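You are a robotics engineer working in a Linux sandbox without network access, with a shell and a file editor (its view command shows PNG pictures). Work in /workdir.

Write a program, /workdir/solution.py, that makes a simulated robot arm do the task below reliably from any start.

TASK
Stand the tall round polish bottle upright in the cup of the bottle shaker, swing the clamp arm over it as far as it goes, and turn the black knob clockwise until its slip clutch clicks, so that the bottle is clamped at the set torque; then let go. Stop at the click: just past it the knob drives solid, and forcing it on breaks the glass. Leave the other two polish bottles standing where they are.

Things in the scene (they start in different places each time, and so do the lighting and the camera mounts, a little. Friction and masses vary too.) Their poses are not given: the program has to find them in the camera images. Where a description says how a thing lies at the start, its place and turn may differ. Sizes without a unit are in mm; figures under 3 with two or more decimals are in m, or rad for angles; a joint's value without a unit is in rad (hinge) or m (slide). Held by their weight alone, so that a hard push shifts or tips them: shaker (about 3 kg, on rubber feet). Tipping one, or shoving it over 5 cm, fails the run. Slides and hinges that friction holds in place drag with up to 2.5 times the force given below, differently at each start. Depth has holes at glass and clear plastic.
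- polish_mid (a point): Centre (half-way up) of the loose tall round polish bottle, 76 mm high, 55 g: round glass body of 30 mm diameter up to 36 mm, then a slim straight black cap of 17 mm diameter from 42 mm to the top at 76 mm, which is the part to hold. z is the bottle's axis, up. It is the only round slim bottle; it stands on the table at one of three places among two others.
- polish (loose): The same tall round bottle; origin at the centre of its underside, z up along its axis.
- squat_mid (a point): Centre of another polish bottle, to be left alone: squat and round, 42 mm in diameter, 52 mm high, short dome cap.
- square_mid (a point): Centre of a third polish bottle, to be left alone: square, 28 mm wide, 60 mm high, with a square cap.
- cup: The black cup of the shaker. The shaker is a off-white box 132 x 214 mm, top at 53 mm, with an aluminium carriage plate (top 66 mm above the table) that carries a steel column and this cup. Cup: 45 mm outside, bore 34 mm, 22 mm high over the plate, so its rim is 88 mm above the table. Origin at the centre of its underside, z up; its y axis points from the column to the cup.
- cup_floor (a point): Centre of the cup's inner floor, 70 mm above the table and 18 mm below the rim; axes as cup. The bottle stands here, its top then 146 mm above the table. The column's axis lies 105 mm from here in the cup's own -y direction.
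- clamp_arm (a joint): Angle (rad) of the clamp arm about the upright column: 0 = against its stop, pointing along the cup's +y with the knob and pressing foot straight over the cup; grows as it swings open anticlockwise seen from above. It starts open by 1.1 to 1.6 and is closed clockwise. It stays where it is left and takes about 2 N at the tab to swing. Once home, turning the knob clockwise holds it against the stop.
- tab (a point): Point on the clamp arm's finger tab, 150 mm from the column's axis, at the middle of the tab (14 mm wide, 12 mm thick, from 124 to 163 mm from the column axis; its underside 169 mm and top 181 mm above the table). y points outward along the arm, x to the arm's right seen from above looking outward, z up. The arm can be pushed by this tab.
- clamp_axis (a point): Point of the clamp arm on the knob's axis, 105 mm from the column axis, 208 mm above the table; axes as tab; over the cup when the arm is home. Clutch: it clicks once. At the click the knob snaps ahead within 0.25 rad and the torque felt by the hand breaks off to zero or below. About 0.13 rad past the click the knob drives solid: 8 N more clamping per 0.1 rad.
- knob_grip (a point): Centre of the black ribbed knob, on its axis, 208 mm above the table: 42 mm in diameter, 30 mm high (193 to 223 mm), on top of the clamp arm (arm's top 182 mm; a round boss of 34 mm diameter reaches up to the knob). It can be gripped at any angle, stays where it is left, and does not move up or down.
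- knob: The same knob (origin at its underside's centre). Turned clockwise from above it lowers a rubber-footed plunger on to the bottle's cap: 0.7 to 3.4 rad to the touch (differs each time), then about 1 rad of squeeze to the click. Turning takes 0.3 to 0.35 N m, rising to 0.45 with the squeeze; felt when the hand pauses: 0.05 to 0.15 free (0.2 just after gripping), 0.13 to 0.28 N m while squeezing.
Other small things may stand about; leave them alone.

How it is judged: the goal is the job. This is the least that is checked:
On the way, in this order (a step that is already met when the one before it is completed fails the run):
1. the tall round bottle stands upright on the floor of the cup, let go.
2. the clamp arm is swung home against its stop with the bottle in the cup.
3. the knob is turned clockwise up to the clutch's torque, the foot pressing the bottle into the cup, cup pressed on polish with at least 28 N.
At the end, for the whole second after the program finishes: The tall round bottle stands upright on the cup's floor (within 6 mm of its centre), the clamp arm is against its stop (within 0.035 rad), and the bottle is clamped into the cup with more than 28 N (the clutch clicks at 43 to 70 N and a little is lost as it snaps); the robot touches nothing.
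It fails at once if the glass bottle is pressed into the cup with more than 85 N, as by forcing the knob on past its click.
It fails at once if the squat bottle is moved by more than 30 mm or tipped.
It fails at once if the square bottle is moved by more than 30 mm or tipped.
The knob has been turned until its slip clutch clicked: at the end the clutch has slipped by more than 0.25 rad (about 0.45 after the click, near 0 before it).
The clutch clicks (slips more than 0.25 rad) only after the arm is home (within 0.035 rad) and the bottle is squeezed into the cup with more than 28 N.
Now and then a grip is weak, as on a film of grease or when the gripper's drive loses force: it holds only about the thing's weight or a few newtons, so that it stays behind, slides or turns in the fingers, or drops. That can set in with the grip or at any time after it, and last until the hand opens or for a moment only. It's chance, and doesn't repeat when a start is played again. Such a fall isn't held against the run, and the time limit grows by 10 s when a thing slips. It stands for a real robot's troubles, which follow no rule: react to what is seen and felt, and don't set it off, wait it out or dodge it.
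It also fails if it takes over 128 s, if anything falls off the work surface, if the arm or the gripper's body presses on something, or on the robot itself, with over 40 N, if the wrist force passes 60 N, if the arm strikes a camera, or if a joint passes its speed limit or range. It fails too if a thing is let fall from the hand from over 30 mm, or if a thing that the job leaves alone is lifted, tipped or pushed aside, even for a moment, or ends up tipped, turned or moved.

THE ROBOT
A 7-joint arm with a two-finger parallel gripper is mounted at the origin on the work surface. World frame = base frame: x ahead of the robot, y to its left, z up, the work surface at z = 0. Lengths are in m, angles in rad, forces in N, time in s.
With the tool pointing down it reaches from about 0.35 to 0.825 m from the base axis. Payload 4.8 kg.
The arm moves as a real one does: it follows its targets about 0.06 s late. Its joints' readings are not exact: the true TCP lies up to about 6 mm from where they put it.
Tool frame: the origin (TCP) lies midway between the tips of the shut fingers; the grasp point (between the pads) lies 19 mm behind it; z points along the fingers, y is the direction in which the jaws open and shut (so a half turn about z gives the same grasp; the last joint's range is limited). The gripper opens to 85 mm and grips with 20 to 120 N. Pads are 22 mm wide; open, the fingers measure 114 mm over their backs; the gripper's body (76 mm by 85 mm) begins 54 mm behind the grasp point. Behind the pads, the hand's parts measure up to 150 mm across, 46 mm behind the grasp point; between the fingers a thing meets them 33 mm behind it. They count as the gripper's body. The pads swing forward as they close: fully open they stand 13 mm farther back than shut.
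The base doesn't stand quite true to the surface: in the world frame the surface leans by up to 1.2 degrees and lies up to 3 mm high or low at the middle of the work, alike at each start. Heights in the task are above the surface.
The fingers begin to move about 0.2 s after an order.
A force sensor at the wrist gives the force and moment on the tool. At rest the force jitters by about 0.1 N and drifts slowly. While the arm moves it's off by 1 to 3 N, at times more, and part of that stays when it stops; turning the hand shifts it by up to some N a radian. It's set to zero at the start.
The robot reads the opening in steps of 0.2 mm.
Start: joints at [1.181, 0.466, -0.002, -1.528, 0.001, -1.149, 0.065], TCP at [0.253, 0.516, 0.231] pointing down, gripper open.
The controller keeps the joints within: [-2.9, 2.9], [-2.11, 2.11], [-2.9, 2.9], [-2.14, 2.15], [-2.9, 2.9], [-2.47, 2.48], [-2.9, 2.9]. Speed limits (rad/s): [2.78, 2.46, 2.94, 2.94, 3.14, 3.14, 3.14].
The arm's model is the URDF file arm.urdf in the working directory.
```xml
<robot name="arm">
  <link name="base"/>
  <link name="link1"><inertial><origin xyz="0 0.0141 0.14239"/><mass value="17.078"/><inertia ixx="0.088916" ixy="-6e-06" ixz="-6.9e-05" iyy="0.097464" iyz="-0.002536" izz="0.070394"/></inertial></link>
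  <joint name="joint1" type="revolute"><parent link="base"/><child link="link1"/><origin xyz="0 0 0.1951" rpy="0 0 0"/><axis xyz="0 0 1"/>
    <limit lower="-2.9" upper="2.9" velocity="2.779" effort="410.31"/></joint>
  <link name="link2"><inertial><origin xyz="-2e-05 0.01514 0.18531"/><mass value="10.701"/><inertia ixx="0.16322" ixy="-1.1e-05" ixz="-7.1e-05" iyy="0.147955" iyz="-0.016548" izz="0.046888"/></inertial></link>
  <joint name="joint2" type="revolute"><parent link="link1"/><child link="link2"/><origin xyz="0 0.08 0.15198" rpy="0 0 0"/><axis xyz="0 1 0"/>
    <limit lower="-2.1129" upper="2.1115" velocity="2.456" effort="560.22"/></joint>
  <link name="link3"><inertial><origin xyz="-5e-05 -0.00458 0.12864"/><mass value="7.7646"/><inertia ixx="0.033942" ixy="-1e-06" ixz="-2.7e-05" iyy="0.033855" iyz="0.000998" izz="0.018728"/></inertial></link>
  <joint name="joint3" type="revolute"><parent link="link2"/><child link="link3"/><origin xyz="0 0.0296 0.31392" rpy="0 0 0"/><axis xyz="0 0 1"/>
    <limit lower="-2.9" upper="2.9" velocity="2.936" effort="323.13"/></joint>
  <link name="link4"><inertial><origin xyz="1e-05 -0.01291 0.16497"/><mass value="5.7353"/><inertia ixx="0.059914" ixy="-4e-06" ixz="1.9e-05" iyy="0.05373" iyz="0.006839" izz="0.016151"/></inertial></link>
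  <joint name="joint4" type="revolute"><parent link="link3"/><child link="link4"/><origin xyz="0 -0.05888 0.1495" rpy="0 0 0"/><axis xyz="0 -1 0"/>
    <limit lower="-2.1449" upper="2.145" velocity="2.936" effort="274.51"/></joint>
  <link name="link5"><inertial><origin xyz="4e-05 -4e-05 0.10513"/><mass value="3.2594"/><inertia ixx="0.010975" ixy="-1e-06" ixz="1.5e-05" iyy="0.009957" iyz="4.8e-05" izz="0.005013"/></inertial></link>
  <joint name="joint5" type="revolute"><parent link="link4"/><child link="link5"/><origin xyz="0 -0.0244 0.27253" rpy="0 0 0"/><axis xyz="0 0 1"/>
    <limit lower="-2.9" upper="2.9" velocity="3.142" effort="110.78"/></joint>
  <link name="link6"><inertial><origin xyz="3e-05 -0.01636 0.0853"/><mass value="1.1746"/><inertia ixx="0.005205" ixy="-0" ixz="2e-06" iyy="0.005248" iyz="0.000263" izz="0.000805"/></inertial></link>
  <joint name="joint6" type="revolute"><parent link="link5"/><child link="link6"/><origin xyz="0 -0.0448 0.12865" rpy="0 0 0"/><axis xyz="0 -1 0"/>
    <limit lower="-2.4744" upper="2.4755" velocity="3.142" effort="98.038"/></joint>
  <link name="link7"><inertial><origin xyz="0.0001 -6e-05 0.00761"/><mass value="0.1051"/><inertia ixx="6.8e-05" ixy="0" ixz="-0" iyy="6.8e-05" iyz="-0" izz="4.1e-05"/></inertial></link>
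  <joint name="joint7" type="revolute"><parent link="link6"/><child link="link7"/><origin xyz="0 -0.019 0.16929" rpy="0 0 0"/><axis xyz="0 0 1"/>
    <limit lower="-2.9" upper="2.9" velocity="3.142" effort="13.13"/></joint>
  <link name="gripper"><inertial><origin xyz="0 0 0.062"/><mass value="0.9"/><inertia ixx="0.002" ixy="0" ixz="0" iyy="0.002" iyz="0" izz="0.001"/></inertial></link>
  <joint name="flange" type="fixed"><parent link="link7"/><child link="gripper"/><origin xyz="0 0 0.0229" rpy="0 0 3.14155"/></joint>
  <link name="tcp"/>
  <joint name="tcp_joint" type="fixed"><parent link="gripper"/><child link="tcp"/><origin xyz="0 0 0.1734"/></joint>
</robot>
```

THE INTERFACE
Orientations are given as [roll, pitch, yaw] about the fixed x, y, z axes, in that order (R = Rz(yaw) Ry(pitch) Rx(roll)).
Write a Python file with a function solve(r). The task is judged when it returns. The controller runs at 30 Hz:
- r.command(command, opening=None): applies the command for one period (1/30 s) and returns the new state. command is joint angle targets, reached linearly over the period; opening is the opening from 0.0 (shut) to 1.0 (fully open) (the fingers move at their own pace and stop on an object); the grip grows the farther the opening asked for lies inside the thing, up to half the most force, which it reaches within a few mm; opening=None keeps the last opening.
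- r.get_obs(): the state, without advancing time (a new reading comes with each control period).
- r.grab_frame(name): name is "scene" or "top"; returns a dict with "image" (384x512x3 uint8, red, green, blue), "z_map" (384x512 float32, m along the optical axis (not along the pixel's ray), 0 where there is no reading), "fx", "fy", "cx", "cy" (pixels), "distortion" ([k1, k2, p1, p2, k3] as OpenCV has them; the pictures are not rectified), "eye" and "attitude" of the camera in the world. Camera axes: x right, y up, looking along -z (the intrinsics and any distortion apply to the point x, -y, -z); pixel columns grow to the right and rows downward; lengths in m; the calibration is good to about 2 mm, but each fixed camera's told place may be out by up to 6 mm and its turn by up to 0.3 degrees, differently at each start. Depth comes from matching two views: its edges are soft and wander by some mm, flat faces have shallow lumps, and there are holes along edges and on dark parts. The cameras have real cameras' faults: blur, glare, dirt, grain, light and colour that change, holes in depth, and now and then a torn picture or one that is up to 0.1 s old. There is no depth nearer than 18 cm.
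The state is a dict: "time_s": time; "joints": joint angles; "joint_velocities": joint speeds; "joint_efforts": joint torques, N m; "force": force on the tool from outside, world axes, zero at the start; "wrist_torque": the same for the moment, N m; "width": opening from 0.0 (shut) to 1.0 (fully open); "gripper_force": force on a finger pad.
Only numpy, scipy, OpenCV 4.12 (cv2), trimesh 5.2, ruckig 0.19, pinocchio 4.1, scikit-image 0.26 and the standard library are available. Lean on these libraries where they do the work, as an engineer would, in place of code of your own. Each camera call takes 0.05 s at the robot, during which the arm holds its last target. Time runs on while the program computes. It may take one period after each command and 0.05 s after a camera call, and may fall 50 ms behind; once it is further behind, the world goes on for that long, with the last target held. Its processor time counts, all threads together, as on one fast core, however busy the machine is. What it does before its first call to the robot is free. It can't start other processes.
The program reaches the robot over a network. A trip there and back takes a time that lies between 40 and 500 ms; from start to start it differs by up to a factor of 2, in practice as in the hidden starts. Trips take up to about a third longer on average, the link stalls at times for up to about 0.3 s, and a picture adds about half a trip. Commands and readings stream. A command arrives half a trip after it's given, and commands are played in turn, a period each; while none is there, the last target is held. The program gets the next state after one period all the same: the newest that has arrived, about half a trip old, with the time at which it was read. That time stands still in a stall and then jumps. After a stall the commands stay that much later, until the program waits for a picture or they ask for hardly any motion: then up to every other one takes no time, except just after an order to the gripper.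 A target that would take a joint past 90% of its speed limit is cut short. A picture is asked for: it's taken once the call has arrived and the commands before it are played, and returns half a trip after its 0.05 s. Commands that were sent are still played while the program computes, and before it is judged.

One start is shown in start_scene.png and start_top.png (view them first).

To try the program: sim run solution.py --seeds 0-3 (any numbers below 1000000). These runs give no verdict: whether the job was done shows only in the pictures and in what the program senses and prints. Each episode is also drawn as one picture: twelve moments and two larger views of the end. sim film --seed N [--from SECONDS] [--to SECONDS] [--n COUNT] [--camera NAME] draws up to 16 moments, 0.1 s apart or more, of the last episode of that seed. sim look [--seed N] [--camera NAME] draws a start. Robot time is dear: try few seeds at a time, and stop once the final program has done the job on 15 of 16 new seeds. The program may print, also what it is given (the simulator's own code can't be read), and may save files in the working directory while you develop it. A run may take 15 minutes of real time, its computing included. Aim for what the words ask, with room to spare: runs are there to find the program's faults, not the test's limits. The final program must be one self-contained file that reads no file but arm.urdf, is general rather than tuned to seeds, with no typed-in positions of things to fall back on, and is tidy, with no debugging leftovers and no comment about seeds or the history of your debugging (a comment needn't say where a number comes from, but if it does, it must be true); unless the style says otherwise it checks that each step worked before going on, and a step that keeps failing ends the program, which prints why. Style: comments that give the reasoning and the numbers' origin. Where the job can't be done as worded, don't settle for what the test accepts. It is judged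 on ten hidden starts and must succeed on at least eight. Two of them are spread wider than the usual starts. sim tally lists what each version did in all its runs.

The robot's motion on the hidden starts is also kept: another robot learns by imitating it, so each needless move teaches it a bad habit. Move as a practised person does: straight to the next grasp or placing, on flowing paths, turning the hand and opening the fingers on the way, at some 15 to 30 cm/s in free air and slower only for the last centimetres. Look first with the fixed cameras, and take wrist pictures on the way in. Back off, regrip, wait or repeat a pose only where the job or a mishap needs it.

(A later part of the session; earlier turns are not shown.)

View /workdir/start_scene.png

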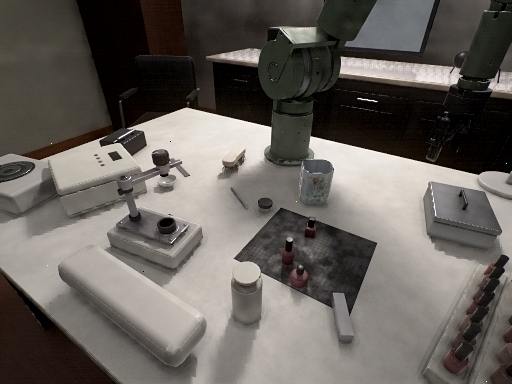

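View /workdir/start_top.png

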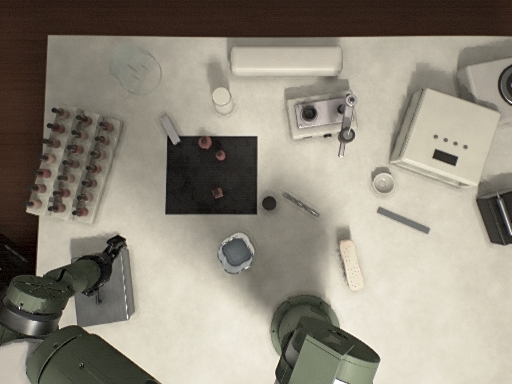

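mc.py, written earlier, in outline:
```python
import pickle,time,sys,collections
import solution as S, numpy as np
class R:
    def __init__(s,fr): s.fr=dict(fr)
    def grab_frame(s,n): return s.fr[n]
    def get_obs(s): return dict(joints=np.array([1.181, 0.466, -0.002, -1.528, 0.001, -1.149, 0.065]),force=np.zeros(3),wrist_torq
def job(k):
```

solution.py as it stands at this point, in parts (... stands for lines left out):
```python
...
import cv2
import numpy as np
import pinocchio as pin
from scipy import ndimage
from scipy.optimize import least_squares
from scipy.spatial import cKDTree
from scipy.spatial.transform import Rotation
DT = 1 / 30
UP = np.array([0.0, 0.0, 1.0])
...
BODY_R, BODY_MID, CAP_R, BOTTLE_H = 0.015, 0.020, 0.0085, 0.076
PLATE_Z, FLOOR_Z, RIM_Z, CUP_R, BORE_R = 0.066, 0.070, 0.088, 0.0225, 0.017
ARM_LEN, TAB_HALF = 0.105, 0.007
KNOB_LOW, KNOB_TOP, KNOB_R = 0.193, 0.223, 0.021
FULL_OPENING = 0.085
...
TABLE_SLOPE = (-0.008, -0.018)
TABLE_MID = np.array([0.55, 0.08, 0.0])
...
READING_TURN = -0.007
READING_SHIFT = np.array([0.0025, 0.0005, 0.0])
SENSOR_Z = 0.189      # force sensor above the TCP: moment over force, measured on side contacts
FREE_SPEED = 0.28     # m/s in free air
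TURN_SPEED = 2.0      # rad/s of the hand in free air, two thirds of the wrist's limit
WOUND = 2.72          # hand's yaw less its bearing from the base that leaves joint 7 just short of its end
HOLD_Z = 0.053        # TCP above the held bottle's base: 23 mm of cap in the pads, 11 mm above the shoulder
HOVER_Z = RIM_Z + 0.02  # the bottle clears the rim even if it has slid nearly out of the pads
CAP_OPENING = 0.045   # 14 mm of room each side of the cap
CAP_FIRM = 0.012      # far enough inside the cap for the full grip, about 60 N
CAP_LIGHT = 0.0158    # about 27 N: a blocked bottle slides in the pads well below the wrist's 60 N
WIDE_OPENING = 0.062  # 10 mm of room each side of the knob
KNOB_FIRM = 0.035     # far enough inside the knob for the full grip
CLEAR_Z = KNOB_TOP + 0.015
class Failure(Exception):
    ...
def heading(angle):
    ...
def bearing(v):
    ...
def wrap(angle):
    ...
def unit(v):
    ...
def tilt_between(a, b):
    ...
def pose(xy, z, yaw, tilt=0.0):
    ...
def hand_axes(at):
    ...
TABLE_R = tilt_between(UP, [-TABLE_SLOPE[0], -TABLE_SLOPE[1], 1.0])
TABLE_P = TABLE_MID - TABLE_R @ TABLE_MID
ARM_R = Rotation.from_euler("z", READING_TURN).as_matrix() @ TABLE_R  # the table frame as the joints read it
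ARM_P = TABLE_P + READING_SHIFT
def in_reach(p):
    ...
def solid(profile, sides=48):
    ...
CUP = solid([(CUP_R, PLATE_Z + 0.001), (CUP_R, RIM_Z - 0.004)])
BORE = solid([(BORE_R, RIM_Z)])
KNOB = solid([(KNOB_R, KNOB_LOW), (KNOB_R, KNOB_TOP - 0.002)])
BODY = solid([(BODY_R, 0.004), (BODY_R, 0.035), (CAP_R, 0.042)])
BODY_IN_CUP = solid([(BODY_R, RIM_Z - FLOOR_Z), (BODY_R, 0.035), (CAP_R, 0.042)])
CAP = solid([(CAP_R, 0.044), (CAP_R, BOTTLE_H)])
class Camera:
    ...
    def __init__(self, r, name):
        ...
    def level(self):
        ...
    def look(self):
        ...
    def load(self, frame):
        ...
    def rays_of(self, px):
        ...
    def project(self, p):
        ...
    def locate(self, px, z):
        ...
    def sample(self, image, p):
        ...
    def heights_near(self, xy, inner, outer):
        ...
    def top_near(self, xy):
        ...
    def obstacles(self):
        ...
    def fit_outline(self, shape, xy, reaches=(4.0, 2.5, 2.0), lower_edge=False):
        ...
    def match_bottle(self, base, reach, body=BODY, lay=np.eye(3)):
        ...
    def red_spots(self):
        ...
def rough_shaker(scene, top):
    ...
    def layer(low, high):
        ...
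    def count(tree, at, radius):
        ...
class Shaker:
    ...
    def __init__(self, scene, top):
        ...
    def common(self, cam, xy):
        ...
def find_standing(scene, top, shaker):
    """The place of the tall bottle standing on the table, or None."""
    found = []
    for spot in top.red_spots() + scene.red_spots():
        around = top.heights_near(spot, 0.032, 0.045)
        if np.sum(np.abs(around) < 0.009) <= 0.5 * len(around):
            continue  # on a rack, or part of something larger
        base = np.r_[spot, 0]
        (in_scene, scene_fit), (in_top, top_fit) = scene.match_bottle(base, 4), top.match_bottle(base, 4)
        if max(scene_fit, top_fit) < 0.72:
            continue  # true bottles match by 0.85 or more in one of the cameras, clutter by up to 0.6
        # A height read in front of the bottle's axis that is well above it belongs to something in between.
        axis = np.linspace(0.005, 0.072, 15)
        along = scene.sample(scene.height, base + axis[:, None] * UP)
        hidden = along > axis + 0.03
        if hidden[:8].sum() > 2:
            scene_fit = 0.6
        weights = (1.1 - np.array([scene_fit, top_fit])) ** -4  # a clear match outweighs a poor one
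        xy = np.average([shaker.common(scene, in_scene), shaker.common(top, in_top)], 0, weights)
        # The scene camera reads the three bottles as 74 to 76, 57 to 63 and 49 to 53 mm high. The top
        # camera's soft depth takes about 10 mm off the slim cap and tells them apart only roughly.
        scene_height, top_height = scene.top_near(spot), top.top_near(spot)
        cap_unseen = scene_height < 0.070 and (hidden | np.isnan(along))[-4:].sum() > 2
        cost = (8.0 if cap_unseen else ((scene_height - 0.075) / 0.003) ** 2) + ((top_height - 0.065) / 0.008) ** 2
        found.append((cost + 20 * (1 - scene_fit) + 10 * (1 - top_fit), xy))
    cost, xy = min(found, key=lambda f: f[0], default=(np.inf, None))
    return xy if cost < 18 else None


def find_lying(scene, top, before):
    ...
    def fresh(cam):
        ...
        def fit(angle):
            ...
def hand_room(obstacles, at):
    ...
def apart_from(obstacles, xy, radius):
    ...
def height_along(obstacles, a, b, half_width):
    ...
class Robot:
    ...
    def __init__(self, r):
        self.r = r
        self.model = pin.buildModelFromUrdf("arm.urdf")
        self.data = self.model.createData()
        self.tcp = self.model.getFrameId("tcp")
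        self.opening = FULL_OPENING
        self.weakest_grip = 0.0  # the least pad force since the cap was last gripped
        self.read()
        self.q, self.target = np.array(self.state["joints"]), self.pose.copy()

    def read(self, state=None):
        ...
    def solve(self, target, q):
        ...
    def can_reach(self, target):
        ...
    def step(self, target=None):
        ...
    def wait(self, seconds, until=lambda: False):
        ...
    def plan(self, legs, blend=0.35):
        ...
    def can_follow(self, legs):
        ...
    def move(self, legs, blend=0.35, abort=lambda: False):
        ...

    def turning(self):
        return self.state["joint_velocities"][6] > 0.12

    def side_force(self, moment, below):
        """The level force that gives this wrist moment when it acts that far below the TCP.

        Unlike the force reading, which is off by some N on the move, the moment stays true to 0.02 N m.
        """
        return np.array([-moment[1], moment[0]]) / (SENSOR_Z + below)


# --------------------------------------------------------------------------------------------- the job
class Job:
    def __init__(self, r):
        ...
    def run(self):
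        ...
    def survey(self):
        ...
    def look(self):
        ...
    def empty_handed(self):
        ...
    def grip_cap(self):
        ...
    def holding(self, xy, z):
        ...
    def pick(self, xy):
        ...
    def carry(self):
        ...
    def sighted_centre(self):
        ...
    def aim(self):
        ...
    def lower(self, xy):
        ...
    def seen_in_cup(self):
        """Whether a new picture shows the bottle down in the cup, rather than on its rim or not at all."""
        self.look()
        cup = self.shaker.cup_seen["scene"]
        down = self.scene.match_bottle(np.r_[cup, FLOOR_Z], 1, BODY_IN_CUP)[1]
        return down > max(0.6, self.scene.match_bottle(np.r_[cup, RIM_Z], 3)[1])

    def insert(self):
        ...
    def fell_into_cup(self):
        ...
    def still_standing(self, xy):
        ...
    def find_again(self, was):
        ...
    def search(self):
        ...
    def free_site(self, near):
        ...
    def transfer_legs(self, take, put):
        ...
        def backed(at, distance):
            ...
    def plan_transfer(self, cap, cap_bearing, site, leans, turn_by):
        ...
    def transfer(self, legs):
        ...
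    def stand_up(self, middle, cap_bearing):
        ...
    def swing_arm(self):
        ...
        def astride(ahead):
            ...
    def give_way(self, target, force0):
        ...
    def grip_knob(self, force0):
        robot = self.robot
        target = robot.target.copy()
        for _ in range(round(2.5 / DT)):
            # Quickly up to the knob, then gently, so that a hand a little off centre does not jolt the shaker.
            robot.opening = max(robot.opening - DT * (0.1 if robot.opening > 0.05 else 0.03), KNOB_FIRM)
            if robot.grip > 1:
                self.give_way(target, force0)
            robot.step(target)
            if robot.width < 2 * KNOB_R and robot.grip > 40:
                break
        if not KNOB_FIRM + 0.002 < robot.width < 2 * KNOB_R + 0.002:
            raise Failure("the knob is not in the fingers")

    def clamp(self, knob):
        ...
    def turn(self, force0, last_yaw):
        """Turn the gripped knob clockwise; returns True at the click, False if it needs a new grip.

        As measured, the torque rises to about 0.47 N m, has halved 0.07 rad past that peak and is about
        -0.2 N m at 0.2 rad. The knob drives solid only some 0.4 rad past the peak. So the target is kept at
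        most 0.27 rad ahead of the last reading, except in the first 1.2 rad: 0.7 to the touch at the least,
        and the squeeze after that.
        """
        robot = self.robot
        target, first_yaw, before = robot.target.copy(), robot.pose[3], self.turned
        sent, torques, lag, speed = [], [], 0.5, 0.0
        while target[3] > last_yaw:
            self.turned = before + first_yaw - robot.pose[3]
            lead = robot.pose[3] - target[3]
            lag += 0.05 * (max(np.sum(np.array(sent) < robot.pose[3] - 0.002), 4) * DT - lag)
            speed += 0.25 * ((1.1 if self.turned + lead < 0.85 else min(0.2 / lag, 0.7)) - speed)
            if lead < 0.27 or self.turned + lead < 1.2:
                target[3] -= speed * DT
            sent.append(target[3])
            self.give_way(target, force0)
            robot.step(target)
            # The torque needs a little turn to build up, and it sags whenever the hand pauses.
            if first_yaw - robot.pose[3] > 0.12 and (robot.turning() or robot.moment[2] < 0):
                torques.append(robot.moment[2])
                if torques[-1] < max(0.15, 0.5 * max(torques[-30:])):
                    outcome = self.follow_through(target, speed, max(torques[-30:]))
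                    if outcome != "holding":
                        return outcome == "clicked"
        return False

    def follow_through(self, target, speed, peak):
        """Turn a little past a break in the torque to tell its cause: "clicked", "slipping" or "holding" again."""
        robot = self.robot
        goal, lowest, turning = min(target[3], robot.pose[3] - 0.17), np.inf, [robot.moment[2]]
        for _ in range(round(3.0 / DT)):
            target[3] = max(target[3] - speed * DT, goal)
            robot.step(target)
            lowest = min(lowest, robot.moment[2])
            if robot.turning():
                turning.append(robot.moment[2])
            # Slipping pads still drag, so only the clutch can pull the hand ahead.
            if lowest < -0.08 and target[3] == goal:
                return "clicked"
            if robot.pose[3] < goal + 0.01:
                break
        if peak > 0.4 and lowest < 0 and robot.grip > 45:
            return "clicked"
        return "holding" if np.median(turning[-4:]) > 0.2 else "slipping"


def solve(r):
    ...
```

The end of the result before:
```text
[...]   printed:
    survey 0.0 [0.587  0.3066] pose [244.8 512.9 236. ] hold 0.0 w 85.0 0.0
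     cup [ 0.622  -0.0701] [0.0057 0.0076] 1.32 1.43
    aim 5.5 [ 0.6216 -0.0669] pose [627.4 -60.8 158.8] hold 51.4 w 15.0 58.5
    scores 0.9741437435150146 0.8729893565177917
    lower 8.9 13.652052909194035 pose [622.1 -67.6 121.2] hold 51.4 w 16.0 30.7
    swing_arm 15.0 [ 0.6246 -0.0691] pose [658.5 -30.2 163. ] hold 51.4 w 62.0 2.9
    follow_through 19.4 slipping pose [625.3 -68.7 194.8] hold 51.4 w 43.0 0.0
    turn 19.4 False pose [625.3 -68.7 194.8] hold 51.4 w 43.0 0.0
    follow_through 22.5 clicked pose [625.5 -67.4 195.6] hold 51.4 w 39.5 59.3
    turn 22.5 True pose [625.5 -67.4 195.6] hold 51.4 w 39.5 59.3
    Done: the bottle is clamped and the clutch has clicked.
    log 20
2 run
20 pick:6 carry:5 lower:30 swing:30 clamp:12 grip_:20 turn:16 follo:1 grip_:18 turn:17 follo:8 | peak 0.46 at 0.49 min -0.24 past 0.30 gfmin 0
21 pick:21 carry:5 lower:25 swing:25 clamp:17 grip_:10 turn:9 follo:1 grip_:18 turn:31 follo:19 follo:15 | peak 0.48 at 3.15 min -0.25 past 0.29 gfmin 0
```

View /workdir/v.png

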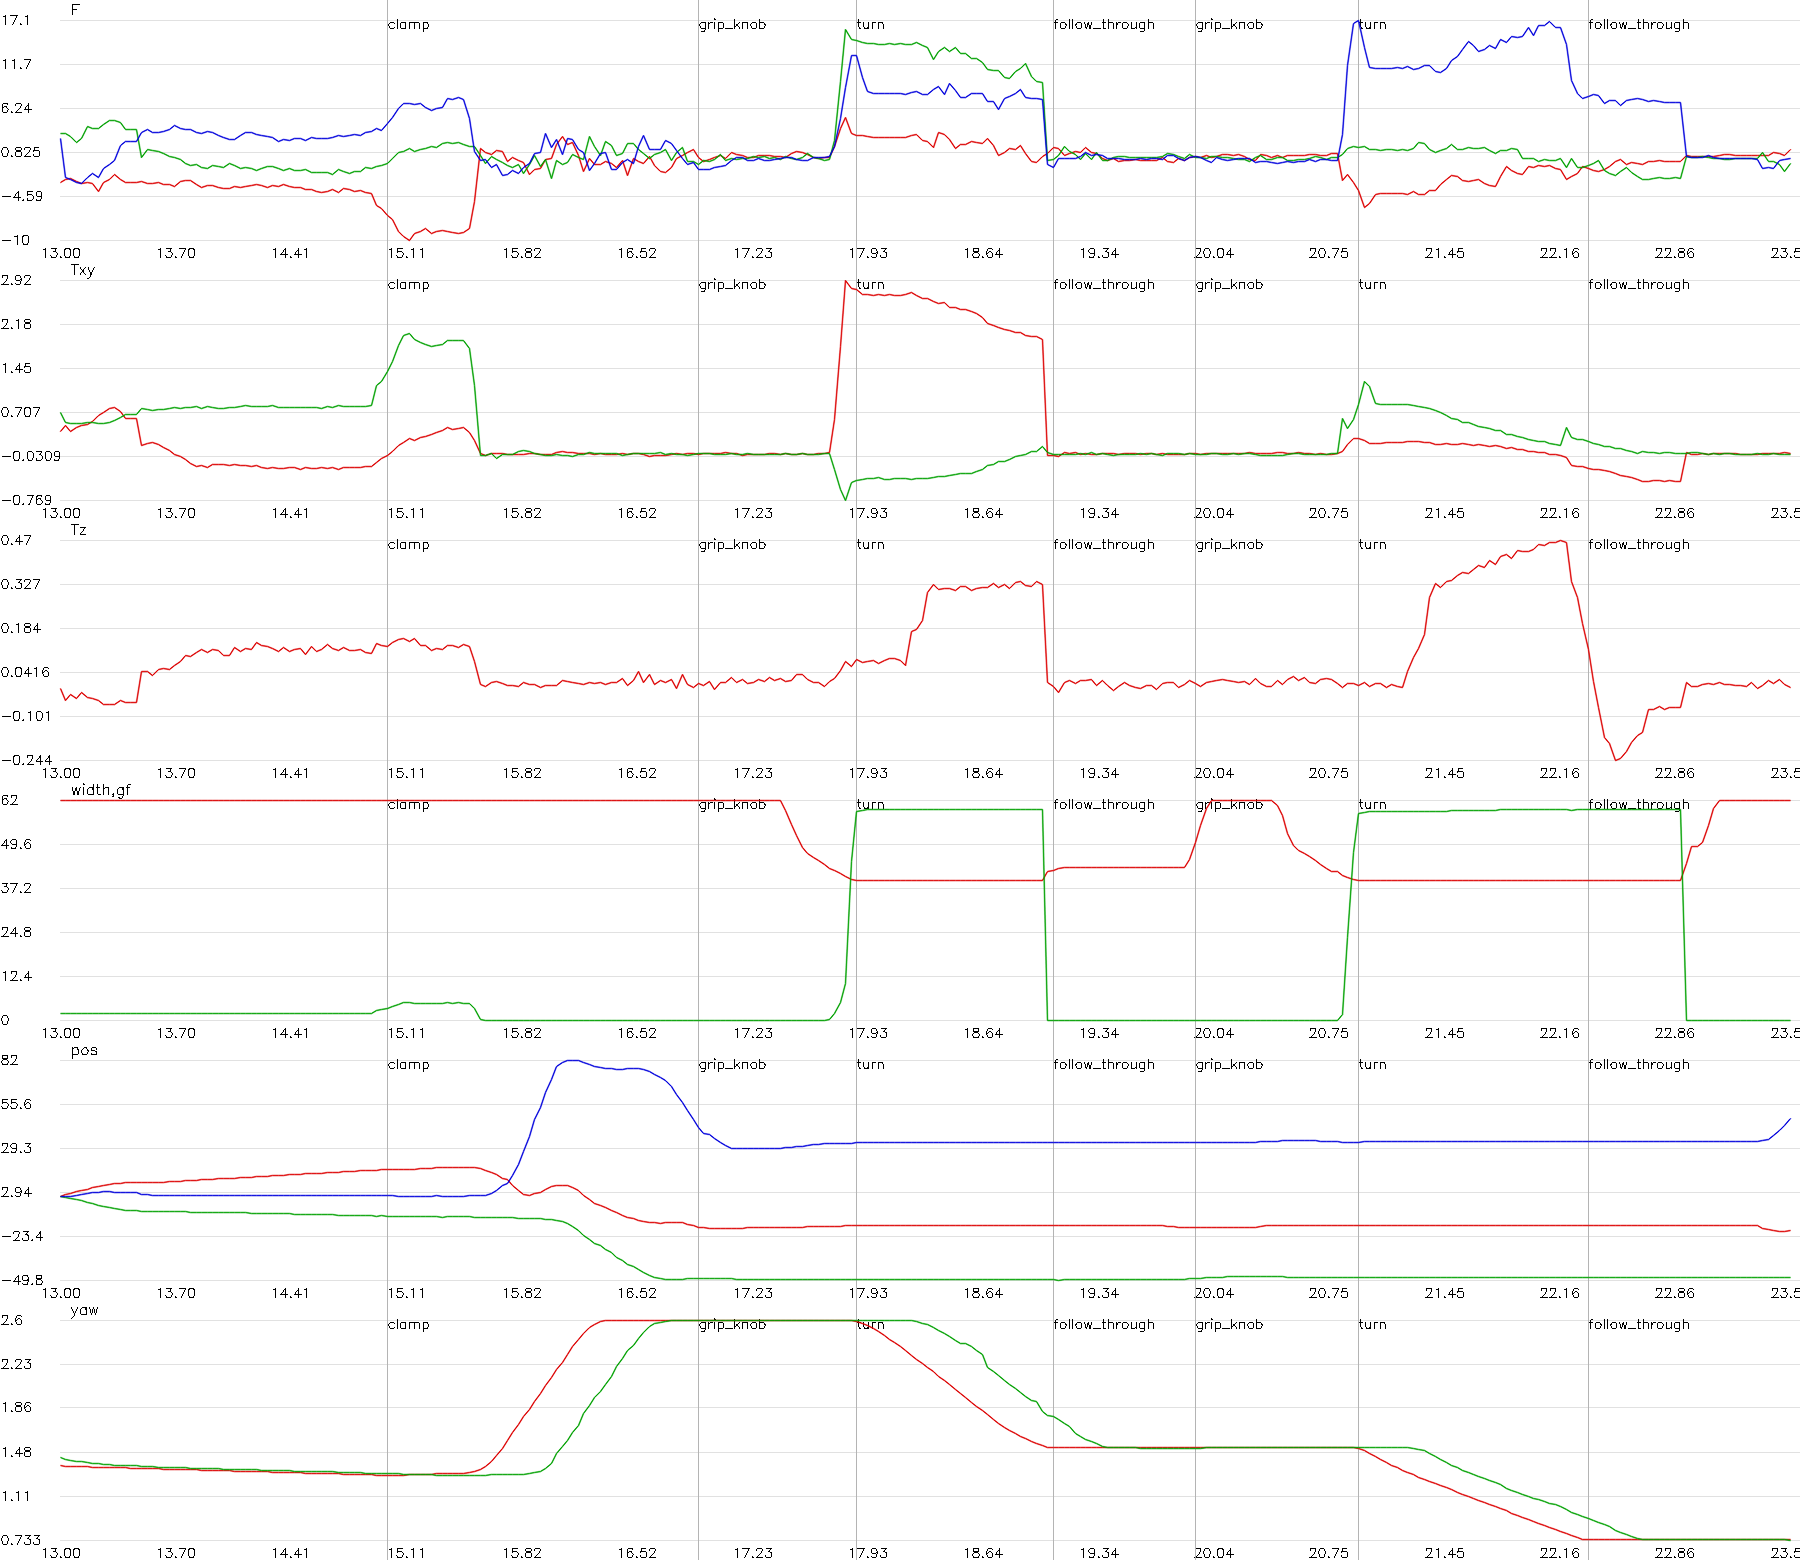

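```bash
cd /workdir; python - <<'E'
exec(open('/workdir/ed.py').read())
rep('''            # Slipping pads still drag, so only the clutch can pull the hand ahead.
            if lowest < -0.08 and target[3] == goal:
                return "clicked"
            if robot.pose[3] < goal + 0.01:
                break
        if peak > 0.4 and lowest < 0 and robot.grip > 45:
            return "clicked"
        return "holding" if np.median(turning[-4:]) > 0.2 else "slipping"
''','''            # Slipping pads still drag, so only the clutch can pull the hand ahead.
            if lowest < (-0.08 if squeezed else -0.15) and target[3] == goal:
                return "clicked"
            if robot.pose[3] < goal + 0.01:
                break
        if np.median(turning[-4:]) > 0.2:
            return "holding"
        return "clicked" if squeezed and lowest < 0 and robot.weakest_grip > 35 else "slipping"
''')
rep("def follow_through(self, target, speed, peak):","def follow_through(self, target, speed, squeezed):")
rep('''                if torques[-1] < max(0.15, 0.5 * max(torques[-30:])):
                    outcome = self.follow_through(target, speed, max(torques[-30:]))
''','''                peak = max(torques[-30:])
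                if torques[-1] < max(0.15, 0.5 * peak):
                    outcome = self.follow_through(target, speed, squeezed=peak > 0.39)  # free turning takes up to 0.35
''')
rep('''            raise Failure("the knob is not in the fingers")
''','''            raise Failure("the knob is not in the fingers")
        robot.weakest_grip = robot.grip
''')
rep("the least pad force since the cap was last gripped","the least pad force since the last grip was made")
rep("return down > max(0.6, self.scene.match_bottle(np.r_[cup, RIM_Z], 3)[1])","""# A bottle on the rim fits the seated outline badly, but a seated one fits either fairly well.
        return down > max(0.7, self.scene.match_bottle(np.r_[cup, RIM_Z], 3)[1] - 0.04)""")
rep("continue  # true bottles match by 0.85 or more in one of the cameras, clutter by up to 0.6","continue  # the tall bottle matches by about 0.9 in at least one camera")
rep("Unlike the force reading, which is off by some N on the move, the moment stays true to 0.02 N m.","The moment is far less disturbed by the arm's own motion than the force reading is.")
rep("The knob drives solid only some 0.4 rad past the peak. So","The description's 0.25 + 0.13 rad put the solid drive beyond that. So")
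save()
E
sed 's/    cost, xy = min(found, key/    print("costs",sorted({(round(c),round(p[0],1),round(p[1],1)) for c,p in map(lambda f:(float(f[0]),f[1].tolist()),found)})[:4])\n&/' solution.py > /tmp/solution.py; cp mc.py /tmp/; python - <<'E'
import sys;sys.path.insert(0,'/tmp')
import mc,pickle,solution as S
for k in range(22): mc.job(k)
fr=pickle.load(open('data/f0.pkl','rb'))
for j in(0,2,4): S.Job(mc.R(fr[j:j+2]))
E
cat solution.py | sed -n '18,62p;385,900p'; awk 'length>120{print FILENAME": "FNR" "length}' solution.py
```

```text
costs [(2, 0.5, 0.4), (20, 0.6, 0.3), (24, 0.6, 0.3), (83, 0.4, 0.2)]
costs [(5, 0.3, 0.4), (30, 0.6, 0.3), (87, 0.5, 0.2), (225, 0.4, 0.0)]
costs [(2, 0.6, 0.4), (30, 0.4, 0.3), (78, 0.4, 0.4)]
costs [(1, 0.6, 0.4), (38, 0.4, 0.3), (71, 0.4, 0.2), (246, 0.4, 0.0)]
costs [(10, 0.4, 0.3), (11, 0.4, 0.3), (35, 0.5, 0.3), (74, 0.6, 0.3)]
costs [(3, 0.4, 0.4), (36, 0.5, 0.3), (84, 0.6, 0.4), (85, 0.6, 0.4)]
costs [(4, 0.5, 0.3), (15, 0.5, 0.2), (54, 0.5, 0.2), (72, 0.6, 0.2)]
costs [(2, 0.4, 0.2), (47, 0.4, 0.2), (48, 0.4, 0.2), (70, 0.5, 0.3)]
costs [(2, 0.5, 0.2), (31, 0.5, 0.4), (32, 0.5, 0.4), (68, 0.4, 0.3)]
costs [(2, 0.6, 0.4), (30, 0.5, 0.3), (31, 0.5, 0.3), (84, 0.4, 0.4)]
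costs [(7, 0.4, 0.2), (31, 0.6, 0.3), (32, 0.6, 0.3), (78, 0.5, 0.4)]
costs [(2, 0.4, 0.2), (34, 0.4, 0.4), (35, 0.4, 0.4), (83, 0.5, 0.3)]
costs [(2, 0.6, 0.4), (30, 0.5, 0.3), (31, 0.5, 0.3), (84, 0.4, 0.4)]
costs [(3, 0.5, 0.4), (44, 0.4, 0.4), (80, 0.4, 0.2), (245, 0.4, 0.0)]
costs [(2, 0.5, 0.4), (35, 0.4, 0.2), (38, 0.4, 0.2), (98, 0.5, 0.4)]
costs [(2, 0.6, 0.4), (36, 0.5, 0.4), (37, 0.5, 0.4), (99, 0.5, 0.2)]
costs [(4, 0.4, 0.2), (37, 0.4, 0.3), (69, 0.6, 0.3)]
costs [(2, 0.6, 0.3), (3, 0.6, 0.3), (31, 0.4, 0.3), (32, 0.4, 0.3)]
costs [(3, 0.4, 0.3), (36, 0.5, 0.4), (37, 0.5, 0.4), (87, 0.5, 0.3)]
costs [(3, 0.3, 0.3), (36, 0.5, 0.2), (73, 0.5, 0.3)]
costs [(1, 0.6, 0.3), (40, 0.4, 0.2), (41, 0.4, 0.2), (87, 0.5, 0.3)]
costs [(2, 0.5, 0.3), (11, 0.4, 0.4), (37, 0.4, 0.4), (92, 0.4, 0.2)]
costs [(2, 0.5, 0.2), (41, 0.4, 0.2), (78, 0.5, 0.4)]
costs [(3, 0.5, 0.2), (40, 0.4, 0.2), (81, 0.5, 0.4)]
costs [(2, 0.5, 0.2), (36, 0.4, 0.2), (80, 0.5, 0.4)]

DT = 1 / 30
UP = np.array([0.0, 0.0, 1.0])

# Sizes from the task's description.
BODY_R, BODY_MID, CAP_R, BOTTLE_H = 0.015, 0.020, 0.0085, 0.076
PLATE_Z, FLOOR_Z, RIM_Z, CUP_R, BORE_R = 0.066, 0.070, 0.088, 0.0225, 0.017
ARM_LEN, TAB_HALF = 0.105, 0.007
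KNOB_LOW, KNOB_TOP, KNOB_R = 0.193, 0.223, 0.021
FULL_OPENING = 0.085

# The table's lean against the base is the same at each start. These are the means of plane fits to
# both cameras' depth over eight starts: dz/dx, dz/dy, and a point where the table lies at z = 0.
TABLE_SLOPE = (-0.008, -0.018)
TABLE_MID = np.array([0.55, 0.08, 0.0])

# The joint readings miss the place the cameras see by much the same at each start. From where the cap
# sat in the pads and where the knob was felt, they run ahead by this turn about the base and this shift.
READING_TURN = -0.007
READING_SHIFT = np.array([0.0025, 0.0005, 0.0])

SENSOR_Z = 0.189      # force sensor above the TCP: moment over force, measured on side contacts
FREE_SPEED = 0.28     # m/s in free air
TURN_SPEED = 2.0      # rad/s of the hand in free air, two thirds of the wrist's limit
WOUND = 2.72          # hand's yaw less its bearing from the base that leaves joint 7 just short of its end
HOLD_Z = 0.053        # TCP above the held bottle's base: 23 mm of cap in the pads, 11 mm above the shoulder
HOVER_Z = RIM_Z + 0.02  # the bottle clears the rim even if it has slid nearly out of the pads
CAP_OPENING = 0.045   # 14 mm of room each side of the cap
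CAP_FIRM = 0.012      # far enough inside the cap for the full grip, about 60 N
CAP_LIGHT = 0.0158    # about 27 N: a blocked bottle slides in the pads well below the wrist's 60 N
WIDE_OPENING = 0.062  # 10 mm of room each side of the knob
KNOB_FIRM = 0.035     # far enough inside the knob for the full grip
CLEAR_Z = KNOB_TOP + 0.015


class Failure(Exception):
    """A step that cannot be completed."""


def heading(angle):
    return np.array([np.cos(angle), np.sin(angle)])


def bearing(v):
    return np.arctan2(v[1], v[0])
def hand_room(obstacles, at):
    """The gap, up to 15 mm, between the obstacles and the hand at this pose, opened for the cap."""
    near = obstacles[np.linalg.norm(obstacles[:, :2] - at[:2], axis=1) < 0.25]
    # Soft depth reads small things too low, and the top camera sees only tops: raise them and fill in below.
    near = np.concatenate([(near + 0.012 * UP) * [1, 1, share] for share in (1.0, 0.7, 0.4)])
    local = (near - at[:3]) @ hand_axes(at)
    room = 0.015
    # Half width, half length along the jaws, and start behind the TCP of the fingers, their links and the body.
    for width, length, start in ((0.012, CAP_OPENING / 2 + 0.015, 0.0), (0.02, 0.053, 0.038), (0.02, 0.068, 0.052),
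                                 (0.04, 0.045, 0.07)):
        outside = np.c_[np.abs(local[:, :2]) - [width, length], local[:, 2] + start]
        room = np.linalg.norm(np.maximum(outside, 0), axis=1).min(initial=room)
    return room


def apart_from(obstacles, xy, radius):
    return obstacles[np.linalg.norm(obstacles[:, :2] - xy, axis=1) > radius]


def height_along(obstacles, a, b, half_width):
    """The highest obstacle within half_width of the line from a to b."""
    along = np.clip((obstacles[:, :2] - a) @ (b - a) / ((b - a) @ (b - a) + 1e-12), 0, 1)
    beside = np.linalg.norm(obstacles[:, :2] - a - along[:, None] * (b - a), axis=1)
    return obstacles[beside < half_width, 2].max(initial=0.0)


# ---------------------------------------------------------------------------------------------- moving

class Robot:
    """Streams hand poses to the arm and keeps the newest reading."""

    def __init__(self, r):
        self.r = r
        self.model = pin.buildModelFromUrdf("arm.urdf")
        self.data = self.model.createData()
        self.tcp = self.model.getFrameId("tcp")
        self.opening = FULL_OPENING
        self.weakest_grip = 0.0  # the least pad force since the last grip was made
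        self.read()
        self.q, self.target = np.array(self.state["joints"]), self.pose.copy()

    def read(self, state=None):
        self.state = state or self.r.get_obs()
        q = np.asarray(self.state["joints"])
        pin.framesForwardKinematics(self.model, self.data, q)
        hand = self.data.oMf[self.tcp]
        p, jaws = ARM_R.T @ (hand.translation - ARM_P), ARM_R.T @ hand.rotation[:, 1]
        yaw = q[0] - q[6]  # roughly, and without a jump at pi
        self.pose = pose(p, p[2], yaw + wrap(bearing(jaws) + np.pi / 2 - yaw))
        self.force = TABLE_R.T @ self.state["force"]
        # An upward force at the tips of a leaning hand makes a moment too, which is taken out.
        lever = SENSOR_Z * ARM_R.T @ hand.rotation[:, 2]
        self.moment = TABLE_R.T @ self.state["wrist_torque"] - self.force[2] * np.array([lever[1], -lever[0], 0])
        self.width = self.state["width"] * FULL_OPENING
        self.grip = self.state["gripper_force"]
        self.weakest_grip = min(self.weakest_grip, self.grip)

    def solve(self, target, q):
        """Joint angles near q for a hand pose, with the elbow (joint 3) left as it is; None if there are none."""
        p, R = ARM_P + ARM_R @ target[:3], ARM_R @ hand_axes(target)
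        q, free = q.copy(), [0, 1, 3, 4, 5, 6]
        for _ in range(30):
            J = pin.computeFrameJacobian(self.model, self.data, q, self.tcp, pin.LOCAL_WORLD_ALIGNED)[:, free]
            hand = pin.updateFramePlacement(self.model, self.data, self.tcp)
            error = np.r_[p - hand.translation, pin.log3(R @ hand.rotation.T)]
            if np.abs(error).max() < 1e-5:
                inside = (q > self.model.lowerPositionLimit + 0.02) & (q < self.model.upperPositionLimit - 0.02)
                return q if inside.all() else None
            q[free] += np.linalg.solve(J.T @ J + 1e-5 * np.eye(6), J.T @ error)
        return None

    def can_reach(self, target):
        q = self.q.copy()
        q[0] = bearing(target)
        q[6] = q[0] - target[3]
        return self.solve(target, q) is not None

    def step(self, target=None):
        if target is not None:
            q = self.solve(target, self.q)
            if q is None:
                raise Failure(f"the hand cannot reach {np.round(target, 3)}")
            self.q, self.target = q, np.array(target)
        self.read(self.r.command(self.q, self.opening / FULL_OPENING))

    def wait(self, seconds, until=lambda: False):
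        """Hold still for that long, or until the condition is met; returns whether it was."""
        for _ in range(round(seconds / DT)):
            self.step()
            if until():
                return True
        return False

    def plan(self, legs, blend=0.35):
        """One pose per period along straight (pose, speed) legs, corners and ends rounded over blend seconds."""
        poses = np.array([self.target] + [p for p, _ in legs])
        moves = np.diff(poses, axis=0)
        durations = np.maximum(np.linalg.norm(moves[:, :3], axis=1) / [speed for _, speed in legs],
                               np.hypot(moves[:, 3], 2 * moves[:, 4]) / TURN_SPEED)
        times = np.r_[0, np.cumsum(durations + 1e-6)]
        window = np.hanning(round(blend / DT) + 2)[1:-1]
        t = np.arange(2 - len(window), times[-1] / DT + len(window)) * DT
        return np.array([np.convolve(np.interp(t, times, c), window / window.sum(), "valid") for c in poses.T]).T

    def can_follow(self, legs):
        """Whether the legs stay within the joints' ranges and 80% of their speeds."""
        q = self.q
        for target in self.plan(legs):
            q, last = self.solve(target, q), q
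            if q is None or (np.abs(q - last) > 0.8 * DT * self.model.velocityLimit).any():
                return False
        return True

    def move(self, legs, blend=0.35, abort=lambda: False):
        """Follow the legs; on abort, brake along the path over a quarter second and return False."""
        path = self.plan(legs, blend)
        for i, target in enumerate(path):
            self.step(target)
            if abort():
                for at in i + np.cumsum(np.linspace(1, 0, 8)[1:]):
                    self.step(np.array([np.interp(at, np.arange(len(path)), c) for c in path.T]))
                return False
        return True

    def turning(self):
        return self.state["joint_velocities"][6] > 0.12

    def side_force(self, moment, below):
        """The level force that gives this wrist moment when it acts that far below the TCP.

        The moment is far less disturbed by the arm's own motion than the force reading is.
        """
        return np.array([-moment[1], moment[0]]) / (SENSOR_Z + below)


# --------------------------------------------------------------------------------------------- the job

class Job:
    def __init__(self, r):
        self.robot = Robot(r)
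        self.out_of_sight = self.robot.target.copy()  # the hand starts clear of both cameras' view of the work
        self.scene, self.top = Camera(r, "scene"), Camera(r, "top")
        self.shaker, self.first_place = self.survey()
        self.first_heights = {cam.name: cam.height for cam in (self.scene, self.top)}
        self.obstacles = apart_from(self.top.obstacles(), self.first_place, 0.027)
        # The hand is wound anticlockwise on its first move, ready for the tab and the knob.
        self.place_yaw = bearing(self.shaker.cup) + WOUND
        self.to_camera = unit(self.scene.eye[:2] - self.shaker.cup)
        self.hold_z = HOLD_Z  # the TCP's height above the held bottle's base
        self.hold_z_sure = True
        self.lean = 0.0  # of the hand that holds the bottle upright
        self.turned = 0.0

    def run(self):
        bottle = self.first_place
        for _ in range(4):
            if self.pick(bottle) and self.carry() and self.insert() or self.fell_into_cup():
                return self.clamp(self.swing_arm())
            bottle = self.find_again(bottle)
        raise Failure("the bottle keeps getting away")

    def survey(self):
        """Find the shaker and the bottle, with new pictures if these ones leave doubt."""
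        for _ in range(4):
            try:
                shaker = Shaker(self.scene, self.top)
                bottle = find_standing(self.scene, self.top, shaker)
                if bottle is not None:
                    return shaker, bottle
                trouble = Failure("the tall bottle is not seen")
            except Failure as failure:
                trouble = failure
            self.scene.look()
            self.top.look()
        raise trouble

    def look(self):
        """Take a scene picture, and the reading that goes with it."""
        self.scene.look()
        self.robot.read()

    # ---- the bottle

    def empty_handed(self):
        return self.robot.width < self.robot.opening + 0.0008 and self.robot.grip < 0.3

    def grip_cap(self):
        """Close on the cap, and once more if the grip comes out weak; returns whether it is in the fingers."""
        robot = self.robot
        for last_try in (False, True):
            robot.opening = CAP_FIRM
            robot.wait(2.0, lambda: robot.width < 2 * CAP_R + 0.001)
            if robot.wait(0.5, lambda: robot.grip > 45) or last_try or self.empty_handed():
                break
            robot.opening = 2 * CAP_R + 0.008
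            robot.wait(2.0, lambda: robot.width > 2 * CAP_R + 0.005)
        robot.weakest_grip = robot.grip
        return 2 * CAP_R - 0.003 < robot.width < 2 * CAP_R + 0.001

    def holding(self, xy, z):
        """The hand's pose at the cup, with the bottle's base at height z."""
        return pose(xy, self.hold_z + z, self.place_yaw, self.lean)

    def pick(self, xy):
        """Take the standing bottle by its cap; returns whether it is in the fingers."""
        robot = self.robot
        near = self.obstacles[np.linalg.norm(self.obstacles[:, :2] - xy, axis=1) < 0.1]
        yaws = min(self.place_yaw, bearing(xy) + WOUND) - np.arange(0, np.pi, 0.2)
        # Within 0.42 m of the base the elbow cannot fold enough for an upright hand, so there it leans.
        for leans in ((0.0,), (0.1, -0.1), (0.2, -0.2), (0.3, -0.3)):
            grasps = [at for at in (pose(xy, HOLD_Z, yaw, lean) for yaw in yaws for lean in leans) if robot.can_reach(at)]
            if grasps:
                break
        else:
            raise Failure("the bottle is out of reach")
        at = max(grasps, key=lambda at: hand_room(near, at) + 0.002 * at[3])  # a radian of winding is worth 2 mm
        above = max(0.115, height_along(self.obstacles, xy + 0.06 * unit(robot.target[:2] - xy), xy, 0.05) + 0.02)
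        robot.opening, self.lean = CAP_OPENING, at[4]
        robot.move([(pose(xy, above, *at[3:]), FREE_SPEED), (pose(xy, 0.085, *at[3:]), 0.18), (at, 0.08)])
        held = self.grip_cap()
        # The bottle still stands on the table, so from here on its height is known through the hand's.
        # Freed of the table, it was measured to hang 0.7 mm lower.
        self.hold_z = robot.pose[2] + 0.0007
        return held

    def carry(self):
        """Bring the bottle to just short of the cup; returns False if it is lost on the way."""
        robot = self.robot
        at = robot.target.copy()
        hover = self.shaker.cup + 0.01 * self.to_camera  # here the camera has the black bore behind its base
        short = hover + 0.02 * unit(at[:2] - hover)
< truncated lines 302-322 >
... it."""
        self.robot.wait(0.13)  # a picture may be 0.1 s old
        for _ in range(2):
            self.look()
            centre = self.sighted_centre()
            self.hold_z_sure = centre is not None and self.robot.weakest_grip > 45
            if centre is None:
                continue
            # A bottle that has slid down in the pads looks nearer to the camera. Errors of place were seen to
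            # reach 5 mm. More than that is put down to sliding if the grip has flagged, and much more in any case.
            nearer = (self.shaker.cup - centre) @ self.to_camera
            if nearer < (0.009 if self.hold_z_sure else 0.005):
                self.hold_z_sure &= nearer < 0.005
                return centre
            sight = self.scene.eye - np.r_[self.shaker.cup, HOVER_Z]
            self.hold_z += nearer * sight[2] / np.linalg.norm(sight[:2])
            self.hold_z_sure = False
            return centre + nearer * self.to_camera
        return self.shaker.cup  # the rest is left to touch

    def lower(self, xy):
        """Lower the bottle at xy until it bears on something; returns the upward force then felt."""
        robot = self.robot
        robot.opening = CAP_LIGHT
        force0, moment0 = robot.force.copy(), robot.moment.copy()
        target, speed, resting = robot.target.copy(), 0.0, 0.0
        for _ in range(round(15 / DT)):
            upward = robot.force[2] - force0[2]
            side = robot.side_force(robot.moment - moment0, self.hold_z)
            z, z_read = target[2] - self.hold_z, robot.pose[2] - self.hold_z
            rubbing = np.linalg.norm(side) > max(0.4, 0.7 * upward) and z_read < RIM_Z + 0.002
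            # A weak grip gives way at a few N, so a small force that lasts counts as well as a large one.
            resting = resting + DT if upward > 1.3 and not rubbing else 0.0
            if upward > (10 if rubbing else 4) or resting > 0.3 or z < FLOOR_Z - 0.01 or self.empty_handed():
                break
            if rubbing:  # on the bore's edge or wall: give way towards the middle
                xy = xy + 0.003 * DT * unit(side)
            way = xy - target[:2]
            target[:2] += unit(way) * min(0.18 * np.linalg.norm(way), 0.03 * DT)
            # Creep where the rim and the floor are due, and go no more than 3 mm past them unseen.
            # After a slip they may come anywhere.
            if not self.hold_z_sure or robot.weakest_grip < 18:
                wanted = 0.02 if z > RIM_Z + 0.009 else 0.007
                lowest = min(z_read, RIM_Z + 0.009) - 0.003
            elif z_read > RIM_Z - 0.0015:
                wanted = np.clip(3 * (z - RIM_Z - 0.001), 0.007, 0.03)
                lowest = min(z_read, RIM_Z) - 0.003
            else:
                wanted = 0.03 if z > FLOOR_Z + 0.005 else 0.007
                lowest = min(z_read, FLOOR_Z) - 0.001
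            if np.linalg.norm(way) > 0.002:
                lowest = max(lowest, RIM_Z + 0.006)
            speed += 0.4 * (wanted * (z > lowest) - speed)
            target[2] -= speed * DT
            robot.step(target)
        return upward

    def seen_in_cup(self):
        """Whether a new picture shows the bottle down in the cup, rather than on its rim or not at all."""
        self.look()
        cup = self.shaker.cup_seen["scene"]
        down = self.scene.match_bottle(np.r_[cup, FLOOR_Z], 1, BODY_IN_CUP)[1]
        # A bottle on the rim fits the seated outline badly, but a seated one fits either fairly well.
        return down > max(0.7, self.scene.match_bottle(np.r_[cup, RIM_Z], 3)[1] - 0.04)

    def insert(self):
        """Stand the bottle on the cup's floor; returns False if it is lost."""
        robot = self.robot
        xy, felt_shift = self.aim(), np.zeros(2)
        for _ in range(7):
            if self.empty_handed():
                return False
            force0, moment0 = robot.force.copy(), robot.moment.copy()
            upward = self.lower(xy)
            if self.empty_handed():
                return False
            robot.step(self.holding(robot.target, robot.pose[2] - self.hold_z))
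            if abs(robot.pose[2] - self.hold_z - FLOOR_Z) < 0.003 and upward > 4 or self.seen_in_cup():
                return True
            # It stands on the rim. That fixes its height, so the picture now tells its place truly.
            at, force, moment = robot.pose.copy(), robot.force - force0, robot.moment - moment0
            self.hold_z = at[2] - RIM_Z
            centre = self.sighted_centre()
            if centre is None:
                centre = at[:2] - felt_shift
            if np.linalg.norm(centre + felt_shift - at[:2]) < 0.0015:
                # It looks right and yet is caught. The moment about its base shows on which side.
                about_base = moment[:2] - (SENSOR_Z + self.hold_z) * np.array([force[1], -force[0]])
                felt_shift -= 0.0025 * unit(np.array([-about_base[1], about_base[0]]))
            xy = centre + felt_shift
            # Under load the joints stick for some 7 mm of target, so a smaller lift would not free it.
            robot.move([(self.holding(at, RIM_Z + 0.011), 0.06), (self.holding(xy, RIM_Z + 0.015), 0.03)])
            robot.wait(1.5, lambda: robot.pose[2] > at[2] + 0.012)
        raise Failure("the bottle does not go into the cup")

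    # ---- after a slip

    def fell_into_cup(self):
        return np.linalg.norm(self.robot.target[:2] - self.shaker.cup) < 0.03 and self.seen_in_cup()

    def still_standing(self, xy):
        """The bottle's place if a new picture shows it upright near xy, else None."""
        self.look()
        seen, match = self.scene.match_bottle(np.r_[xy, 0], 8)
        if match > 0.8 and 0.069 < self.scene.top_near(seen) < 0.085:
            return self.shaker.common(self.scene, seen)
        return None

    def find_again(self, was):
        """Find the bottle after it got away, stand it up if it has fallen, and return its place."""
        robot = self.robot
        robot.opening = CAP_OPENING
        robot.wait(0.3)
        if robot.target[2] < 0.12:
            robot.move([(pose(robot.target, 0.14, robot.target[3]), 0.2)])
        xy = self.still_standing(was)
        if xy is not None:
            return xy
        for _ in range(3):
            robot.move([(pose(robot.target, CLEAR_Z, robot.target[3]), FREE_SPEED), (self.out_of_sight, FREE_SPEED)])
            xy, cap_bearing = self.search()
            if cap_bearing is not None:
                xy = self.stand_up(xy, cap_bearing)
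            if xy is not None:
                return xy
        raise Failure("the fallen bottle cannot be stood up")

    def search(self):
        """The lost bottle's place at rest, and its cap's bearing if it is lying (else None)."""
        last = None
        for _ in range(8):
            self.scene.look()
            self.top.look()
            lying = find_lying(self.scene, self.top, self.first_heights)
            if lying is None:
                xy = find_standing(self.scene, self.top, self.shaker)
                if xy is not None and height_along(self.obstacles, xy, xy, 0.01) == 0:  # not one of the others
                    return xy, None
            elif last and np.linalg.norm(lying[0] - last[0]) < 0.003:  # it has stopped rolling
                return lying
            last = lying
        raise Failure("the dropped bottle is not seen at rest on the table")

    def free_site(self, near):
        """A bare spot of table close by, with room all round for a leaning hand."""
        steps = np.arange(-0.2, 0.21, 0.02)
        spots = near + np.dstack(np.meshgrid(steps, steps)).reshape(-1, 2)
        room = np.minimum(cKDTree(self.obstacles[:, :2]).query(spots)[0], 0.13)
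        merit = room - 0.15 * np.linalg.norm(spots - near, axis=1)
        for xy in spots[np.argsort(-merit)]:
            # Flat things such as a pen are too low to count as obstacles, but they show in the scene camera.
            if 0.45 < np.linalg.norm(xy) < 0.62 and 0 < self.scene.top_near(xy) < 0.005:
                return xy
        raise Failure("there is no free spot to stand the bottle on")

    def transfer_legs(self, take, put):
        """The legs to the lying bottle's cap, from there to just above the put pose, and away again."""
        def backed(at, distance):
            return at - np.r_[distance * hand_axes(at)[:, 2], 0, 0]

        over, away = backed(take, 0.08), backed(put, 0.03)
        high = max(height_along(self.obstacles, over[:2], put[:2], 0.06) + 0.07, 0.13)
        return ([(pose(over, CLEAR_Z, *take[3:]), FREE_SPEED), (over, 0.2), (backed(take, 0.015), 0.1), (take, 0.03)],
                [(backed(take, 0.02), 0.1), (over, 0.2), (pose(over, high, *take[3:]), 0.2),
                 (pose(put, high, *put[3:]), 0.2), (pose(put, put[2] + 0.008, *put[3:]), 0.12)],
                [(away, 0.1), (pose(away, 0.13, *put[3:]), 0.2), (pose(put, 0.15, put[3]), 0.2)])

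    def plan_transfer(self, cap, cap_bearing, site, leans, turn_by):
        """Legs that take the lying bottle's cap at one of the leans and pitch it by turn_by on the way to the site.

        Of the leans and swings that keep clear of other things, the best that the arm can follow; or None.
        """
        options = []
        for lean in leans:
            low = 0.004 + 0.012 * np.sin(lean)  # the pads' lower corners stay 4 mm above the table
            put_z = HOLD_Z + 0.001 if turn_by else low
            take_room = hand_room(self.obstacles, pose(cap, low, cap_bearing + np.pi, lean))
            for swing in np.arange(-3, 3.1, 0.5) if take_room > 0.003 else ():
                ends = cap_bearing + np.pi + swing
                room = min(take_room, hand_room(self.obstacles, pose(site, put_z, ends, lean - turn_by)))
                cost = 0.001 * abs(swing) - 0.004 * lean
                if not turn_by:  # laid down again: side on to the robot suits the leaning grasp that follows
                    room = min(room, hand_room(self.obstacles, pose(site, 0.013, ends, 0.8)))
                    cost = 0.01 * abs(np.cos(ends - bearing(site)))
                for side in (1, -1) if room > 0.003 else ():  # either half turn of the hand gives the same grasp
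                    yaw = bearing(cap) + wrap(cap_bearing + (side > 0) * np.pi - bearing(cap))
                    take, put = pose(cap, low, yaw, side * lean), pose(site, put_z, yaw + swing, side * (lean - turn_by))
                    options.append((cost - room + 0.001 * abs(yaw - self.robot.target[3]), take, put))
        for _, take, put in sorted(options, key=lambda option: option[0]):
            legs = self.transfer_legs(take, put)
            if self.robot.can_follow(sum(legs, [])):
                return legs, put[3] + cap_bearing - take[3]
        return None

    def transfer(self, legs):
        """Take the lying bottle along the legs and set it down by touch; returns False if it gets away."""
        robot = self.robot
        force0 = robot.force.copy()
        robot.move(legs[0], abort=lambda: robot.pose[2] < 0.04 and robot.force[2] - force0[2] > 10)
        if not (self.grip_cap() and robot.move(legs[1], abort=self.empty_handed)):
            robot.opening = CAP_OPENING
            robot.move([(pose(robot.target, CLEAR_Z, *robot.target[3:]), 0.2),
                        (pose(robot.target, CLEAR_Z, robot.target[3]), 0.2)])
            return False
        robot.opening = CAP_LIGHT
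        robot.wait(1.0, lambda: robot.pose[2] < robot.target[2] + 0.002)
        force0, lowest = robot.force.copy(), max(robot.target[2] - 0.018, 0.002)
        while robot.force[2] - force0[2] < 2 and robot.target[2] > lowest:
            robot.step(robot.target - pose((0, 0), 0.005 * DT, 0))
        robot.opening = CAP_OPENING
        robot.wait(0.4)
        return robot.move(legs[2])

    def stand_up(self, middle, cap_bearing):
        """Stand the lying bottle up, and return where it then stands, or None if it does not.

        The hand takes the cap leaning one way and makes a quarter turn about the jaws' axis, so that it leans
        the other way when the bottle is upright. If the hand has no room to lean where the bottle lies, it
        first takes it from straight above and lays it down in the open.
        """
        site = self.free_site(middle)
        cap = middle + (HOLD_Z + 0.001 - BODY_MID) * heading(cap_bearing)
        leans = (0.8, 0.55)
        plan = self.plan_transfer(cap, cap_bearing, site, leans, np.pi / 2)
        if plan is None:
            plan = self.plan_transfer(cap, cap_bearing, site, (0.0,), 0.0)
            if plan is not None:
                if not self.transfer(plan[0]):
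                    return None
                plan = self.plan_transfer(site, plan[1], site, leans, np.pi / 2)
        if plan is None:
            raise Failure("the fallen bottle lies where the hand cannot get at its cap")
        return self.still_standing(site) if self.transfer(plan[0]) else None

    # ---- the clamp

    def swing_arm(self):
        """Let go of the bottle and push the clamp arm home by its tab; returns the knob's place for the hand."""
        robot, shaker = self.robot, self.shaker
        radius = 0.153  # far enough out for the fingers to pass the knob
        across = heading(shaker.home + np.pi / 2)

        def astride(ahead):
            """The open hand over the tab, its trailing pad against it, with that much of the arc to go."""
            angle = shaker.home + ahead / radius
            pad = shaker.column + radius * heading(angle) + TAB_HALF * heading(angle + np.pi / 2)
            yaw = min(angle, bearing(shaker.column + radius * heading(shaker.home + shaker.opened)) + WOUND)
            return pose(pad - WIDE_OPENING / 2 * heading(yaw + np.pi / 2), 0.163, yaw)

        released = robot.pose.copy()
        robot.opening = WIDE_OPENING
        robot.wait(0.3)  # the fingers start 0.2 s after the order
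        ahead = shaker.opened * radius + 0.016  # come down well behind the tab
        first = astride(ahead)
        off = released[:2] + 0.03 * unit(first[:2] - released[:2])
        robot.move([(pose(released, 0.155, released[3]), 0.15), (pose(off, CLEAR_Z, released[3]), FREE_SPEED),
                    (pose(first, CLEAR_Z, first[3]), FREE_SPEED), (first, 0.17)])

        # The shaker starts to rock at about 9 N here, and the arm may drag with 5 N. So the stop is taken
        # as a rise of 2.5 N over the drag, and is neared at a crawl over the mm by which it is uncertain.
        moment0, speed, drags = robot.moment.copy(), 0.0, []
        for _ in range(round(15 / DT)):
            to_go = (robot.pose - astride(0))[:2] @ across
            pad = robot.pose[:2] + WIDE_OPENING / 2 * heading(robot.pose[3] + np.pi / 2)
            push = robot.side_force(robot.moment - moment0, -0.011) @ heading(bearing(pad - shaker.column) + np.pi / 2)
solution.py: 595 122
solution.py: 822 121
solution.py: 907 124
```

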